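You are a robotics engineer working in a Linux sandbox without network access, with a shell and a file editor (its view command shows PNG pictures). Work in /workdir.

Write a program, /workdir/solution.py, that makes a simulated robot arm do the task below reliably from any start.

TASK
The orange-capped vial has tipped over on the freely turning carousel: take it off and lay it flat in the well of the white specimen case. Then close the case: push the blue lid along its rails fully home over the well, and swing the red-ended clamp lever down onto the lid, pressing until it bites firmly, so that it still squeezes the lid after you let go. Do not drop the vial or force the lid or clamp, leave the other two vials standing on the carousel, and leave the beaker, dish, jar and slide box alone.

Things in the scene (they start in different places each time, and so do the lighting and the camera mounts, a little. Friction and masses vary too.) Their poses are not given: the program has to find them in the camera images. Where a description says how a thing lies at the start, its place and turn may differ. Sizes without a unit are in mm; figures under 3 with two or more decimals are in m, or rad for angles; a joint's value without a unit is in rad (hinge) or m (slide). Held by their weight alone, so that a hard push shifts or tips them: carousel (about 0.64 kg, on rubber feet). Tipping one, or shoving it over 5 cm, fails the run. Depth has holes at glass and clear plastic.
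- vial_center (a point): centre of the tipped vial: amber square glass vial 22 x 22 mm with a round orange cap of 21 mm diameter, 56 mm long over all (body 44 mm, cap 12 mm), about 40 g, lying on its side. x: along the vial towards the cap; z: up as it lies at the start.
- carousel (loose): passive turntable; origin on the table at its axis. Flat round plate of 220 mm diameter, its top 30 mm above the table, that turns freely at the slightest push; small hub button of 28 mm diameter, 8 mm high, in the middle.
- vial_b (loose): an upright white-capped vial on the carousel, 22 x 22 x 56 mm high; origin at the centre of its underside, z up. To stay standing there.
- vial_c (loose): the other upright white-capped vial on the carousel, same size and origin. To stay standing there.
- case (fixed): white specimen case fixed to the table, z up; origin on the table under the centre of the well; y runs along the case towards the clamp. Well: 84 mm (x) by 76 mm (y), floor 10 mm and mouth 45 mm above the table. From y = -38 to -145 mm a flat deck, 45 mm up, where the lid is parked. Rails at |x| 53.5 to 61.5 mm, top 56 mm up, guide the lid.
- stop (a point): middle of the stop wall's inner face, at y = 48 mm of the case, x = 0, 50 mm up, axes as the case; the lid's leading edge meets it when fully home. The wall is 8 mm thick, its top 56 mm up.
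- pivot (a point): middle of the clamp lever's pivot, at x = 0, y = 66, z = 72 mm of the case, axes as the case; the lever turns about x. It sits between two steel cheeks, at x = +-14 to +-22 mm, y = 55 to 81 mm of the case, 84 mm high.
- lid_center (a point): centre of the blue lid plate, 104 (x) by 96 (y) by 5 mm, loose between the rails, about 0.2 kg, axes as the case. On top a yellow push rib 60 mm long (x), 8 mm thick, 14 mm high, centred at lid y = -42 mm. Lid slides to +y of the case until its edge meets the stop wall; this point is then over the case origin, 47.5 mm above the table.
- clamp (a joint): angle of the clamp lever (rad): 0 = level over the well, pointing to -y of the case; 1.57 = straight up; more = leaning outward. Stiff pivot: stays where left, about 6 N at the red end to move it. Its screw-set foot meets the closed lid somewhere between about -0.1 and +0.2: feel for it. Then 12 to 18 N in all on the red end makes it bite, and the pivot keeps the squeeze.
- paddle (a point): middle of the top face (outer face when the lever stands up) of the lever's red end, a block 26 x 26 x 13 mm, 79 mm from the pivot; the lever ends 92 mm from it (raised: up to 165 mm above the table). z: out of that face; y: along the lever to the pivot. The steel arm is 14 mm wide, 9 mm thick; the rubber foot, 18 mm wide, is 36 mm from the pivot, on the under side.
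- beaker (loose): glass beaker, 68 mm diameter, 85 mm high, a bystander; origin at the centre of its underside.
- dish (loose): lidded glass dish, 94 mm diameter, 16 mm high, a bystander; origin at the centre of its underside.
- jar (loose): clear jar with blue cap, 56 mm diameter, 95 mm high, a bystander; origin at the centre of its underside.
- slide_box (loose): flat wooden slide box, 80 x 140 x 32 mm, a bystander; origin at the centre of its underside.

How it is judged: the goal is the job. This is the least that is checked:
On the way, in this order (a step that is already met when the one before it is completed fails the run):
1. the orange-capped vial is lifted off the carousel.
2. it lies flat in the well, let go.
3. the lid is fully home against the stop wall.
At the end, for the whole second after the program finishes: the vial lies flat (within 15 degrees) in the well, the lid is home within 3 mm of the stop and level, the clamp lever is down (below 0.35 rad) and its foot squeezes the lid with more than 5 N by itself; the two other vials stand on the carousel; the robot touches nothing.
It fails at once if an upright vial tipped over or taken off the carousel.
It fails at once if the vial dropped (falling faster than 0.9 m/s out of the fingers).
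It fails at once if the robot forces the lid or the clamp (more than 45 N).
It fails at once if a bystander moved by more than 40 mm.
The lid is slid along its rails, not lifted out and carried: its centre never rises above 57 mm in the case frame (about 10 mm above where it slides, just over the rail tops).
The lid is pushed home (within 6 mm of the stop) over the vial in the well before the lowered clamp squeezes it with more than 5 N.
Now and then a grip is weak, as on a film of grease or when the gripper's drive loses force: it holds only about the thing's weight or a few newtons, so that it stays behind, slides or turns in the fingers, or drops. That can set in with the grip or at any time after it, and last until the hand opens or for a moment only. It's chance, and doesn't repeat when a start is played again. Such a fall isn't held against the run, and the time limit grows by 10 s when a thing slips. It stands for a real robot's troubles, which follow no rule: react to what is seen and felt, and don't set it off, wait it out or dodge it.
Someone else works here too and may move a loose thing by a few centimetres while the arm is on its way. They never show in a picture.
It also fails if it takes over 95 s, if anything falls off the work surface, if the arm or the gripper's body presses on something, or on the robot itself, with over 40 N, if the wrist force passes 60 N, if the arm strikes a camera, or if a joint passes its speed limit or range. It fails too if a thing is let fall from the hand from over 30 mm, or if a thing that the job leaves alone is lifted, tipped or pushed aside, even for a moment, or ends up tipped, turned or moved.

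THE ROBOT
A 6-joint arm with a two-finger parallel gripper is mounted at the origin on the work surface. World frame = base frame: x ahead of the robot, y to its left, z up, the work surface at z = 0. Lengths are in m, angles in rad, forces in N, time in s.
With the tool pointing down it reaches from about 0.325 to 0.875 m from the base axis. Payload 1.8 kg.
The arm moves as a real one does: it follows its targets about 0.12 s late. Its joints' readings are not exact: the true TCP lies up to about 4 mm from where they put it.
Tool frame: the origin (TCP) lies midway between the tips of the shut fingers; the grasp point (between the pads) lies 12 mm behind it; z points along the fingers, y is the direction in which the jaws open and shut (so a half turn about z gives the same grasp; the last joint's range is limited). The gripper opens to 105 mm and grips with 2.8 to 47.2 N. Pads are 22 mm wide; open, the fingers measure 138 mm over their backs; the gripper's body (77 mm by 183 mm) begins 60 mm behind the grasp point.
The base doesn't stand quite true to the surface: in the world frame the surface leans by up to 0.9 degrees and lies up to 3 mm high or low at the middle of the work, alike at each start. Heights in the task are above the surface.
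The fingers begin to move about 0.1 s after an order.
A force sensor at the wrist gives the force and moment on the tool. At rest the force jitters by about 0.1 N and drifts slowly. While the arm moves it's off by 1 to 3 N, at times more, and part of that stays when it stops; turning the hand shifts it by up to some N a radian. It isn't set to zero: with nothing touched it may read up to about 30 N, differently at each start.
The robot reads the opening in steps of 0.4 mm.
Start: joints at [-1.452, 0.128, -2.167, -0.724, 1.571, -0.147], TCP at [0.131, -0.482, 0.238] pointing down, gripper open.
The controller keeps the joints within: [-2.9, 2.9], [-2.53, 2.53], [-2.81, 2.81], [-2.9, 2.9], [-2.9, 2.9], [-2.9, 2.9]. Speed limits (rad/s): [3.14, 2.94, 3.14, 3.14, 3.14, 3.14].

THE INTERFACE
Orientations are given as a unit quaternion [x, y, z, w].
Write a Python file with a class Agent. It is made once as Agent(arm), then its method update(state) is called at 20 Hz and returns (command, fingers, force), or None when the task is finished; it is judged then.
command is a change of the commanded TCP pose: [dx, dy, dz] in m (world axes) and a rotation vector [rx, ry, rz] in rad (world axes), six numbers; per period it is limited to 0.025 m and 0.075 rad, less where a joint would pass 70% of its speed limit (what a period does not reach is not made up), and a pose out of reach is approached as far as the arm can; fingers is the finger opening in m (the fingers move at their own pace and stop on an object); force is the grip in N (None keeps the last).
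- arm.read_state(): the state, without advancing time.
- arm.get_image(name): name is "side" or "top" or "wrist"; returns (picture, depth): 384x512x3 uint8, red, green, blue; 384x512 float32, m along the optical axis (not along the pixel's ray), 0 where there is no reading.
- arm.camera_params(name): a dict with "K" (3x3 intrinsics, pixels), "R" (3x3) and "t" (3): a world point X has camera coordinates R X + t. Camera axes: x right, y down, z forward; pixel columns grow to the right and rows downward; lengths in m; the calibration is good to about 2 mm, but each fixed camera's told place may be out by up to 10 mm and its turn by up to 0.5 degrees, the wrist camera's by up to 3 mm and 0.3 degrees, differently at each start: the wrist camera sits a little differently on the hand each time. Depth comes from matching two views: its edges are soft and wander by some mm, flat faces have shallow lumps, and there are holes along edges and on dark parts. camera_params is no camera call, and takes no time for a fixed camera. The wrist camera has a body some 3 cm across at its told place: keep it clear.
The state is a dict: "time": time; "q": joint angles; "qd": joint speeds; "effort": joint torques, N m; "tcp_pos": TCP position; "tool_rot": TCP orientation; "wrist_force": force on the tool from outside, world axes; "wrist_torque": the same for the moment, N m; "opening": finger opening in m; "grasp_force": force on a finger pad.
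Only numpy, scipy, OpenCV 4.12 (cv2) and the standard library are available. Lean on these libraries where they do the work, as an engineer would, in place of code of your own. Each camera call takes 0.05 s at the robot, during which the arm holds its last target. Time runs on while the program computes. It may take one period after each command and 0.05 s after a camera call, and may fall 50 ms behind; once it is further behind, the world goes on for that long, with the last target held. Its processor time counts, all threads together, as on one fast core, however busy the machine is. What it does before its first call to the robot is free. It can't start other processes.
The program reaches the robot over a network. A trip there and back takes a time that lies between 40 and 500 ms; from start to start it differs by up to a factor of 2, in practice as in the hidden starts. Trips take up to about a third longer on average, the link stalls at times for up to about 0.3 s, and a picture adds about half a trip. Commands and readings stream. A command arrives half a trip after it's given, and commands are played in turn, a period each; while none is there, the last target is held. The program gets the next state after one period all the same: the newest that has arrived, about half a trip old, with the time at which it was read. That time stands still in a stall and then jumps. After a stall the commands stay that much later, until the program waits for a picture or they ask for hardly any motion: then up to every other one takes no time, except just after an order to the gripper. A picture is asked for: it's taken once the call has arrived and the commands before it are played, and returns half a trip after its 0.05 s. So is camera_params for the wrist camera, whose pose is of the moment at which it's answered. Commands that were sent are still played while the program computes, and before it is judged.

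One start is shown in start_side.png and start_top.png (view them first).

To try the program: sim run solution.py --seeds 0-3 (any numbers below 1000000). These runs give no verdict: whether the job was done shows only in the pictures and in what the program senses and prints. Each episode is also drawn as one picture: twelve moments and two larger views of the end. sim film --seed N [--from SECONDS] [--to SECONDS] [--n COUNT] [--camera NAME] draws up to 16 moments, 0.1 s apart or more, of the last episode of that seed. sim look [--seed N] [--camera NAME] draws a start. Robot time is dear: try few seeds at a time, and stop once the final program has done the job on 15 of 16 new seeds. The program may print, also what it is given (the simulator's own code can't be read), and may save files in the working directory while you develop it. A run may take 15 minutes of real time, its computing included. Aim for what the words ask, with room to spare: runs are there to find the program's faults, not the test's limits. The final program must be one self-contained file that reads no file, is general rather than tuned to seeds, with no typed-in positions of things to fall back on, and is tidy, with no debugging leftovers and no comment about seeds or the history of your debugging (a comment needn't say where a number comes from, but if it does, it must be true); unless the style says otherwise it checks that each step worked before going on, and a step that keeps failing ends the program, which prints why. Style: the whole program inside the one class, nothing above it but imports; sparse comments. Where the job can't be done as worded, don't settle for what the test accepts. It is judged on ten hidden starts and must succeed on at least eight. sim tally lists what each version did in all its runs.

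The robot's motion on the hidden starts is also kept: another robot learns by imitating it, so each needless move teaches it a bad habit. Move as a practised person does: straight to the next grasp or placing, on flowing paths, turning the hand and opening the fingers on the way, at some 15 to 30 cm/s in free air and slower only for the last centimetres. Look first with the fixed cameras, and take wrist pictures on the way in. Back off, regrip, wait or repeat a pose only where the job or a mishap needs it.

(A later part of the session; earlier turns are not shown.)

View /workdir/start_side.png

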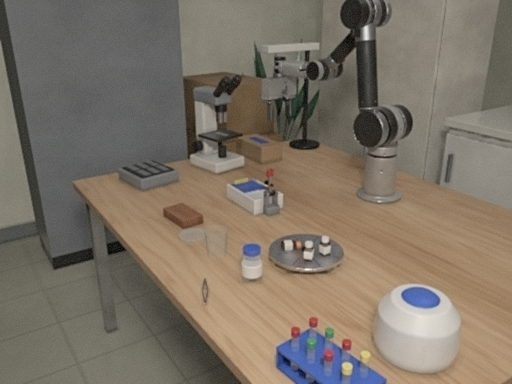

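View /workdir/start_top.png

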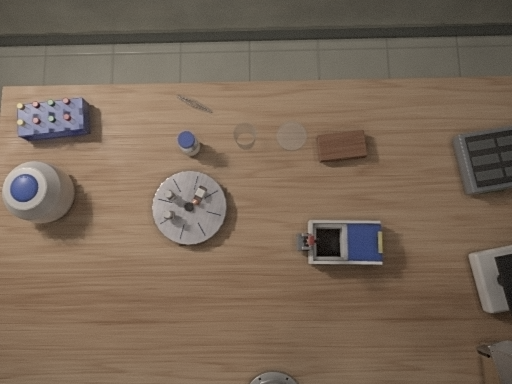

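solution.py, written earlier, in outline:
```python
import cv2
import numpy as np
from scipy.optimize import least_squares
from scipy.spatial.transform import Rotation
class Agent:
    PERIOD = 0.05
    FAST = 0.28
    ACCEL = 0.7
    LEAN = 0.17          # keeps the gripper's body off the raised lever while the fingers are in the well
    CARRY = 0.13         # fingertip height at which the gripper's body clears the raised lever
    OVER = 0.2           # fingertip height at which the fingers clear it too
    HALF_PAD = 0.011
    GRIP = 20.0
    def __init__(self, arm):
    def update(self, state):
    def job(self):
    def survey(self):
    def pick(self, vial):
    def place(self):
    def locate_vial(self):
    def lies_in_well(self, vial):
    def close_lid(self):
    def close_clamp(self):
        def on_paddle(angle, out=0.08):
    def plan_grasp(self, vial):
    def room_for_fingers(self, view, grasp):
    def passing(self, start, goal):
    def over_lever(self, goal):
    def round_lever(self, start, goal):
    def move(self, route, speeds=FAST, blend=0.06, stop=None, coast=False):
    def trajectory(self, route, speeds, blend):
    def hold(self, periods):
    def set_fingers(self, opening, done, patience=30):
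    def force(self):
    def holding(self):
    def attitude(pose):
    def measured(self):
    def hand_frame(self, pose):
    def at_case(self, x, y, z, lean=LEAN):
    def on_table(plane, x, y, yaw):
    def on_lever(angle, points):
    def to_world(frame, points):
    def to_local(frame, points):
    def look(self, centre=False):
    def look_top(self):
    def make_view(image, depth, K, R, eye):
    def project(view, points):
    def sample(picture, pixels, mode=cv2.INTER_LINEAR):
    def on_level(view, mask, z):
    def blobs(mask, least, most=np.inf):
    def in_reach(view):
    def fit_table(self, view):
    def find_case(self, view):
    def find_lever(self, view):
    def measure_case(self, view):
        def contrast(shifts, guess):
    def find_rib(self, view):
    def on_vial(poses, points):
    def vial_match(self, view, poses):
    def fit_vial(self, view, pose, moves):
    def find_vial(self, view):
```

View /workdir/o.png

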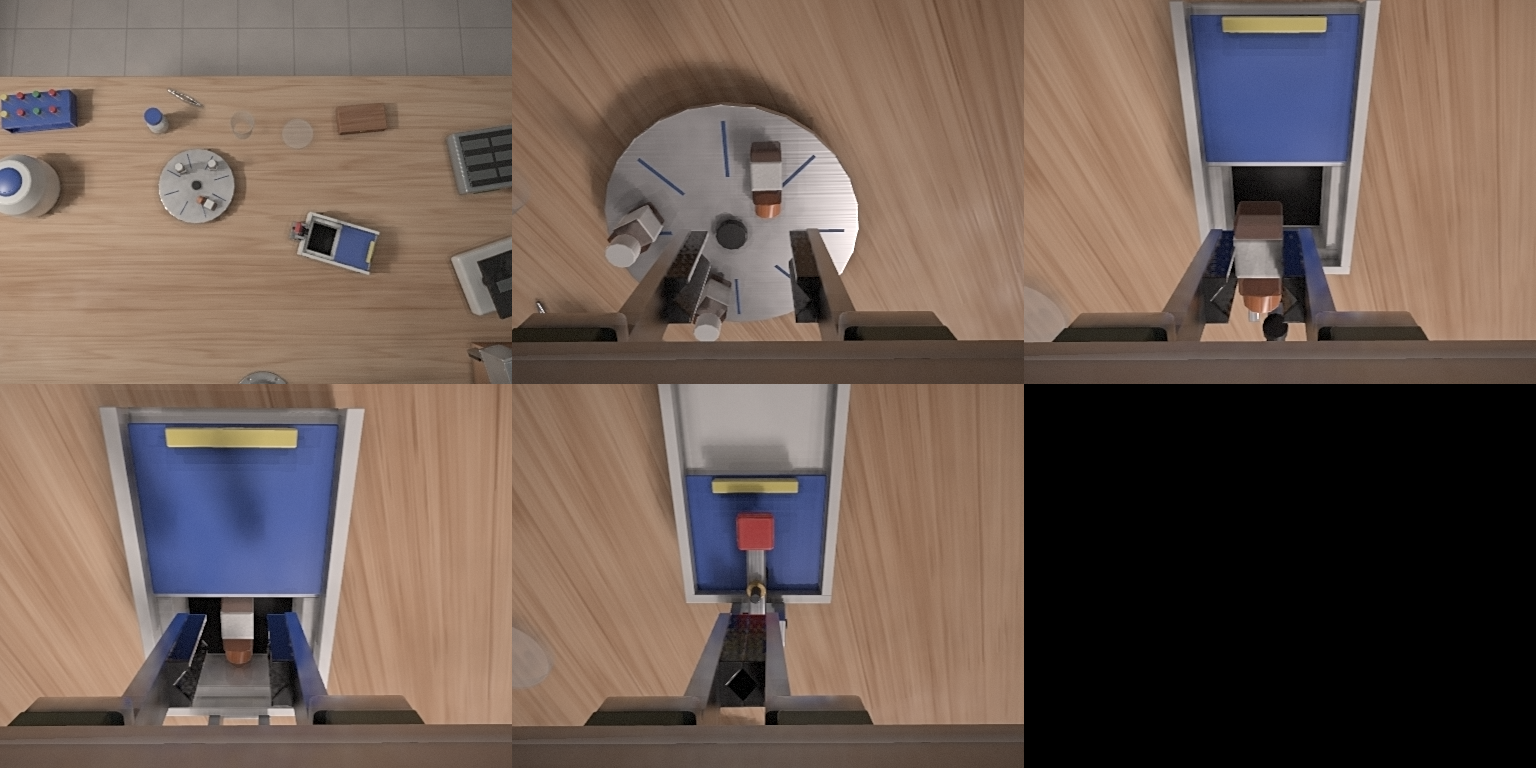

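```bash
cd /workdir; cat > kin.py <<'E'
import pickle,glob,numpy as np,sys
from scipy.spatial.transform import Rotation as Ro
from scipy.optimize import least_squares
np.set_printoptions(suppress=True,precision=2,linewidth=220,floatmode='fixed')
d=pickle.load(open('r/21678471922.pkl','rb'));L=d['L']
S=[l[0] for l in L][::3]+[s[0] for f in glob.glob('w/p*') for s in pickle.load(open(f,'rb'))[1][::3]]
Q=np.array([s['q'] for s in S]);P=np.array([s['tcp_pos'] for s in S]);R=Ro.from_quat([s['tool_rot'] for s in S])
q0=Q[0];p0=P[0];R0=R[0]
def fk(x,Q):
    x=x.reshape(6,6);p=np.tile(p0,(len(Q),1));r=Ro.from_quat(np.tile(R0.as_quat(),(len(Q),1)))
    for i in range(5,-1,-1):
        w=x[i,:3]/np.linalg.norm(x[i,:3]);t=Ro.from_rotvec(np.outer(Q[:,i]-q0[i],w));p=t.apply(p-x[i,3:])+x[i,3:];r=t*r
    return p,r
def res(x):
    p,r=fk(x,Q);return np.r_[(p-P).ravel(),.3*(r*R.inv()).as_rotvec().ravel(),1e-4*(x-x0)]
c,s=np.cos(q0[0]),np.sin(q0[0]);best=None
for a in ((1,1,1,1),(1,-1,1,1),(1,-1,-1,1),(-1,1,1,1),(-1,-1,-1,-1),(1,-1,1,-1),(-1,1,-1,1)):
    t=np.array([-s,c,0]);rr=np.array([c,s,0])
    x0=np.r_[0,0,1,0,0,0,a[0]*t,0,0,.25,a[1]*t,.05*rr+[0,0,.65],a[2]*t,.3*rr+[0,0,.45],a[3]*rr,p0+[0,0,.2],0,0,-1,p0]
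    f=least_squares(res,x0,max_nfev=25)
    if best is None or f.cost<best.cost:best=f
print(best.cost,best.x.reshape(6,6));x=best.x;pickle.dump((x,q0,p0,R0),open('kin.pkl','wb'))
from solution import Agent
def ik(p,q):
    f=lambda q:(lambda a:np.r_[a[0][0]-p[:3],.3*(a[1]*Agent.attitude(p).inv()).as_rotvec()[0]])(fk(x,q[None]))
    return least_squares(f,q).x
for i in range(7,len(L),4):
    st=L[i][0]
    if 14.8<st['time']<17.7 or 19<st['time']<22 or 26<st['time']<29 or 5<st['time']<6.5:
        print('%.2f'%st['time'],(st['q']-ik(L[i-8][1],st['q']))*1000,st['qd'],st['effort'],(st['wrist_force']-L[i][2])@d['case'][0])
E
python3 kin.py
```

```text
7.027661659520017e-12 [[ 0.00 -0.00  1.00  0.00  0.00  0.00]
 [ 0.99  0.12 -0.00  0.00  0.00  0.28]
 [-0.99 -0.12  0.00  0.01 -0.05  0.67]
 [ 0.99  0.12 -0.00  0.03 -0.29  0.45]
 [ 0.12 -0.99 -0.00  0.13 -0.48  0.45]
 [-0.00  0.00 -1.00  0.13 -0.48  0.24]]
5.08 [ 0.94  4.30  9.84 -6.09  0.89  2.16] [ 0.01  0.37 -0.11 -0.44  0.01 -0.08] [11.15  6.40 -0.30 -6.66  1.01 -0.71] [ 0.23 -0.48 -0.45]
5.28 [ 0.92  5.57 10.69 -1.42  0.63  3.46] [ 0.00  0.41 -0.01 -0.39  0.00 -0.01] [ 11.18 -11.26  -0.39  -6.45   1.01  -0.67] [ 0.19 -0.59 -0.13]
5.47 [0.92 5.95 8.38 1.76 0.70 1.81] [-0.00  0.16  0.00 -0.17  0.00 -0.01] [ 11.22 -20.00  -3.39  -6.47   1.03  -0.68] [-0.32 -0.01 -0.14]
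5.67 [ 0.92  1.76  3.79 -0.32  0.72  0.82] [-0.00  0.14 -0.00 -0.14  0.00 -0.00] [11.16 -5.78 -1.28 -6.23  1.01 -0.70] [0.43 0.34 0.85]
5.87 [0.92 2.82 0.58 1.50 0.72 0.41] [ 0.00  0.09  0.00 -0.06 -0.00 -0.00] [ 11.18 -19.88   1.81  -6.24   0.99  -0.68] [ 0.27 -0.19  0.03]
6.07 [ 0.92  4.60  0.21 -0.01  0.72  0.23] [ 0.00 -0.00  0.00 -0.00  0.00 -0.00] [ 11.13 -18.87   3.69  -6.14   1.02  -0.66] [0.08 0.23 0.33]
6.26 [ 0.92  4.59  0.22 -0.04  0.72  0.17] [ 0.00 -0.00 -0.00  0.00 -0.00  0.00] [ 11.14 -22.05   5.54  -6.11   1.01  -0.69] [0.03 0.19 0.56]
6.47 [ 0.92  4.59  0.22 -0.05  0.73  0.17] [-0.00  0.00 -0.00  0.00  0.00 -0.00] [ 11.18 -25.18   7.42  -5.97   1.00  -0.70] [0.01 0.23 0.66]
14.95 [-1.91 -3.59  2.50  0.51 -0.49 -0.51] [ 0.18 -0.01 -0.10 -0.12  0.01  0.18] [ 13.53 -39.78  -2.27  -6.19   1.17   0.76] [-0.29 -1.30 -0.75]
15.16 [-1.81 -3.91  2.31  0.85 -0.45 -1.44] [ 0.12 -0.00 -0.06 -0.07  0.01  0.11] [  8.85 -39.25  -1.47  -6.04   1.09   0.71] [-0.64 -0.21 -0.66]
15.36 [-1.86 -3.96  2.34  0.63 -0.65 -0.99] [ 0.00  0.00 -0.00 -0.01 -0.00  0.01] [ 11.25 -39.39  -2.02  -6.08   1.15   0.70] [ 0.06 -1.03 -0.66]
15.56 [-2.82 -3.95  2.38  0.50 -0.58 -0.72] [ 0.01  0.00 -0.00 -0.00  0.00  0.01] [ 11.79 -39.49  -2.11  -6.03   1.18   0.68] [-0.01 -1.32 -0.55]
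15.75 [-2.76 -3.95  2.39  0.56 -0.56 -0.84] [ 0.01 -0.00 -0.01 -0.01 -0.00  0.01] [ 11.66 -39.59  -2.12  -6.06   1.16   0.71] [ 0.37 -0.97 -0.59]
15.96 [-2.50 -3.94  2.33  0.52 -0.55 -0.80] [ 0.01  0.00 -0.00 -0.00  0.00  0.01] [ 11.70 -39.78  -2.19  -6.03   1.16   0.68] [-0.03 -0.83 -0.51]
16.15 [-2.53 -3.94  2.35  0.58 -0.56 -0.89] [ 0.01 -0.00 -0.00 -0.01 -0.00  0.01] [ 11.70 -39.90  -2.19  -6.02   1.15   0.68] [ 0.02 -0.93 -0.49]
16.35 [-2.53 -3.95  2.33  0.60 -0.57 -0.90] [ 0.01 -0.00 -0.01 -0.01  0.00  0.01] [ 11.70 -40.09  -2.24  -6.00   1.15   0.71] [-0.05 -1.06 -0.23]
16.56 [-2.46 -3.95  2.29  0.56 -0.58 -0.83] [ 0.01 -0.00 -0.01 -0.01  0.00  0.01] [ 11.67 -40.27  -2.21  -6.05   1.17   0.67] [-0.07 -1.09 -0.39]
16.75 [-3.50 -3.95  2.65  0.85 -1.08 -1.44] [ 0.00  0.00 -0.00 -0.01 -0.00  0.01] [ 13.48 -40.44  -2.48  -5.95   1.23   0.71] [-0.72 -4.12 -1.00]
16.96 [-4.70 -3.98  2.90  0.36 -1.89 -1.82] [ 0.00 -0.00 -0.00 -0.01 -0.00  0.01] [ 16.42 -40.50  -2.89  -5.69   1.35   0.79] [ -2.43 -10.04  -0.39]
17.15 [-5.86 -4.00  3.20 -0.03 -3.28 -2.13] [ 0.01 -0.00 -0.00 -0.01 -0.01  0.01] [ 18.10 -40.49  -3.29  -5.50   1.79   0.85] [ -3.31 -13.26   0.13]
17.36 [-6.11 -4.02  3.21 -0.70 -4.67 -1.85] [-0.00 -0.00 -0.00 -0.00 -0.00  0.00] [ 19.05 -40.47  -3.50  -5.35   2.25   0.92] [ -3.78 -15.46   0.31]
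17.56 [-6.11 -4.02  3.19 -0.74 -4.67 -1.76] [-0.00 -0.00  0.00  0.00  0.00 -0.00] [ 19.02 -40.48  -3.50  -5.36   2.24   0.88] [ -3.75 -15.50   0.30]
19.16 [ -6.38 -15.18 -12.29 -15.89   6.52  -9.89] [ 0.31  0.24  0.02 -0.00 -0.27  0.30] [ 4.29 16.83 16.22 -5.02 -1.11  0.71] [-0.53 -0.36 -1.20]
19.36 [ -1.72 -15.65   2.52  -1.83   2.70  -5.82] [ 0.00  0.42 -0.15 -0.52 -0.03  0.00] [ 2.94 -0.45 -0.02 -6.41 -1.03  0.63] [ 0.19 -1.20 -4.08]
19.56 [  6.20 -10.65   1.95   4.07   0.39  -1.80] [-0.07  0.09 -0.06 -0.15 -0.02 -0.10] [-16.94 -27.01   1.96  -6.16  -1.16  -0.71] [ 0.18 -0.39 -3.80]
19.76 [ 1.72  0.35  1.19 -2.17 -1.83 -3.28] [-0.16 -0.04 -0.04 -0.01 -0.00 -0.14] [-13.84 -43.45   0.88  -6.27  -0.33  -0.74] [-0.30 -0.76 -3.35]
19.95 [-0.22 -0.73  1.18 -1.07 -1.78 -2.58] [-0.20 -0.07 -0.05 -0.04  0.20 -0.20] [-18.10 -38.08   1.14  -6.73  -0.46  -0.77] [ 2.59  3.95 -8.59]
20.15 [ 2.31 -1.40  1.76 -0.22 -3.82 -0.17] [-0.31 -0.07 -0.07 -0.07  0.33 -0.31] [-19.01 -34.03   1.63  -6.60  -0.46  -0.83] [-1.43  5.36 -2.52]
20.35 [ 2.35 -3.14  1.75  0.42 -4.82  0.96] [-0.32 -0.01 -0.05 -0.06  0.34 -0.32] [-17.89 -30.73   2.05  -6.58  -0.17  -0.86] [-4.72  5.64  0.52]
20.55 [ 2.24 -7.40  1.31  2.24 -3.51  1.41] [-0.31 -0.00 -0.04 -0.05  0.35 -0.31] [-17.92  -9.94   3.00  -7.38  -0.50  -0.84] [-1.90  6.73 -4.27]
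20.75 [  2.31 -14.87   1.39   2.37  -3.80   1.92] [-0.30  0.09 -0.02 -0.05  0.33 -0.30] [-17.55   2.66   2.74  -7.08  -0.20  -0.87] [-4.13  6.13 -1.44]
20.95 [  1.42 -15.77   1.53   1.84  -5.66   2.25] [-0.28  0.14 -0.00 -0.04  0.32 -0.28] [-15.46   2.19   2.19  -6.62   0.57  -0.89] [-6.10  3.10  4.31]
21.16 [ -0.88 -15.37   1.18  -1.28  -6.64   2.05] [-0.19  0.24 -0.00 -0.18  0.17 -0.19] [-10.99   8.41   0.42  -6.98   0.55  -0.83] [-5.32  3.09  4.97]
21.35 [ -3.14 -15.86   3.08   3.15  -5.69   1.20] [-0.04  0.13 -0.00 -0.12 -0.00 -0.03] [ -8.70 -16.88  -0.80  -5.31   1.47  -0.74] [-2.95 -1.97  6.64]
21.55 [ -4.06 -13.71   2.73   0.14  -4.56  -0.30] [ 0.00  0.00 -0.00 -0.02  0.00 -0.00] [-11.05  -2.27  -0.50  -5.75   1.24  -0.72] [-2.75 -0.56  3.78]
21.74 [ -3.39 -12.87   2.98  -0.76  -4.36  -0.56] [-0.00  0.02  0.00 -0.02 -0.00 -0.00] [-11.74  -2.86  -1.11  -5.12   1.42  -0.73] [-3.10 -2.46  6.93]
21.95 [ -2.70 -12.61   3.33  -0.93  -4.33  -0.59] [ 0.00  0.02  0.00 -0.01 -0.00 -0.00] [-13.19  -1.82  -1.70  -5.21   1.42  -0.70] [-3.22 -2.30  7.09]
26.15 [ -4.45 -12.90   3.28  -1.47  -3.71  -0.75] [-0.00  0.02 -0.00 -0.02 -0.00  0.00] [-9.17 -2.78 -2.66 -4.93  1.11 -0.66] [-2.13 -5.18  6.44]
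26.35 [ -4.48 -12.91   3.28  -1.49  -3.70  -0.76] [-0.00  0.02 -0.00 -0.02  0.00 -0.00] [-9.05 -2.84 -2.74 -4.94  1.07 -0.64] [-2.13 -5.28  6.30]
26.55 [ -4.51 -12.93   3.29  -1.52  -3.72  -0.77] [-0.00  0.02 -0.00 -0.02  0.01  0.00] [-9.04 -2.89 -2.80 -4.92  1.07 -0.66] [-2.21 -5.51  6.08]
26.76 [ -4.54 -12.78   3.28  -1.70  -3.70  -0.75] [ 0.00  0.02 -0.00 -0.02 -0.00 -0.00] [-9.00 -2.93 -2.84 -4.93  1.06 -0.66] [-2.05 -5.41  6.00]
26.92 [ -4.54 -13.54   3.35  -0.93  -3.75  -0.68] [-0.00  0.02 -0.00 -0.02 -0.00  0.00] [-8.97 -2.94 -2.93 -4.92  1.04 -0.66] [-2.18 -5.67  6.10]
27.15 [ -4.56 -12.96   3.30  -1.58  -3.76  -0.90] [-0.00  0.02 -0.00 -0.02 -0.00 -0.01] [-9.03 -3.52 -2.97 -4.87  1.09 -0.69] [-1.89 -5.85  6.13]
27.35 [ -4.55 -15.20   3.51   0.69  -3.83  -1.00] [-0.00  0.00 -0.00 -0.01 -0.00  0.00] [-9.04 -1.59 -3.20 -4.93  1.08 -0.70] [-3.16 -6.08  7.22]
27.56 [ -4.57 -16.14   3.66   0.89  -3.99  -0.92] [-0.00  0.01 -0.00 -0.02 -0.00  0.01] [-9.03 -0.86 -3.63 -4.79  1.06 -0.74] [-9.84 -6.02 15.10]
27.75 [ -4.62 -17.35   2.71  -0.71  -4.09  -0.57] [-0.00  0.01 -0.00 -0.02 -0.00 -0.00] [-8.98  2.47 -1.95 -3.93  1.08 -0.68] [-14.05  -6.39  23.70]
27.96 [ -4.67 -17.48   2.03  -2.99  -4.18  -0.56] [-0.00  0.01 -0.00 -0.03  0.00  0.00] [-8.88  5.62 -1.20 -3.40  1.07 -0.72] [-21.08  -5.94  33.85]
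28.16 [ -4.67 -16.28   1.52  -5.57  -4.22  -0.53] [ 0.00  0.00  0.00 -0.00  0.00 -0.00] [-8.86  6.22 -0.87 -3.14  1.07 -0.66] [-23.97  -5.72  38.34]
28.35 [ -4.67 -16.27   1.51  -5.61  -4.22  -0.54] [-0.00 -0.00 -0.00 -0.00  0.00  0.00] [-8.88  6.16 -0.93 -3.09  1.06 -0.66] [-23.99  -5.85  38.20]
28.55 [ -4.66 -15.18   1.44  -6.78  -4.22  -0.52] [ 0.00 -0.00  0.00  0.00 -0.00  0.00] [ -9.08 -16.31  -0.25  -0.79   1.05  -0.68] [-23.88  -5.64  38.13]
28.75 [-4.10  5.46 -3.25 -9.81 -3.10 -0.97] [-0.00 -0.40 -0.00  0.55  0.00  0.00] [ -8.01 -76.07  11.37  -0.35   1.06  -0.59] [-0.71 -0.75 -0.90]
28.95 [-14.14   9.64  -9.31 -19.00  -3.83  -4.97] [ 0.10 -0.62  0.10  0.62  0.01  0.14] [ 17.11 -32.81  16.26  -0.09   1.29   0.74] [-0.28  0.05  0.37]
```

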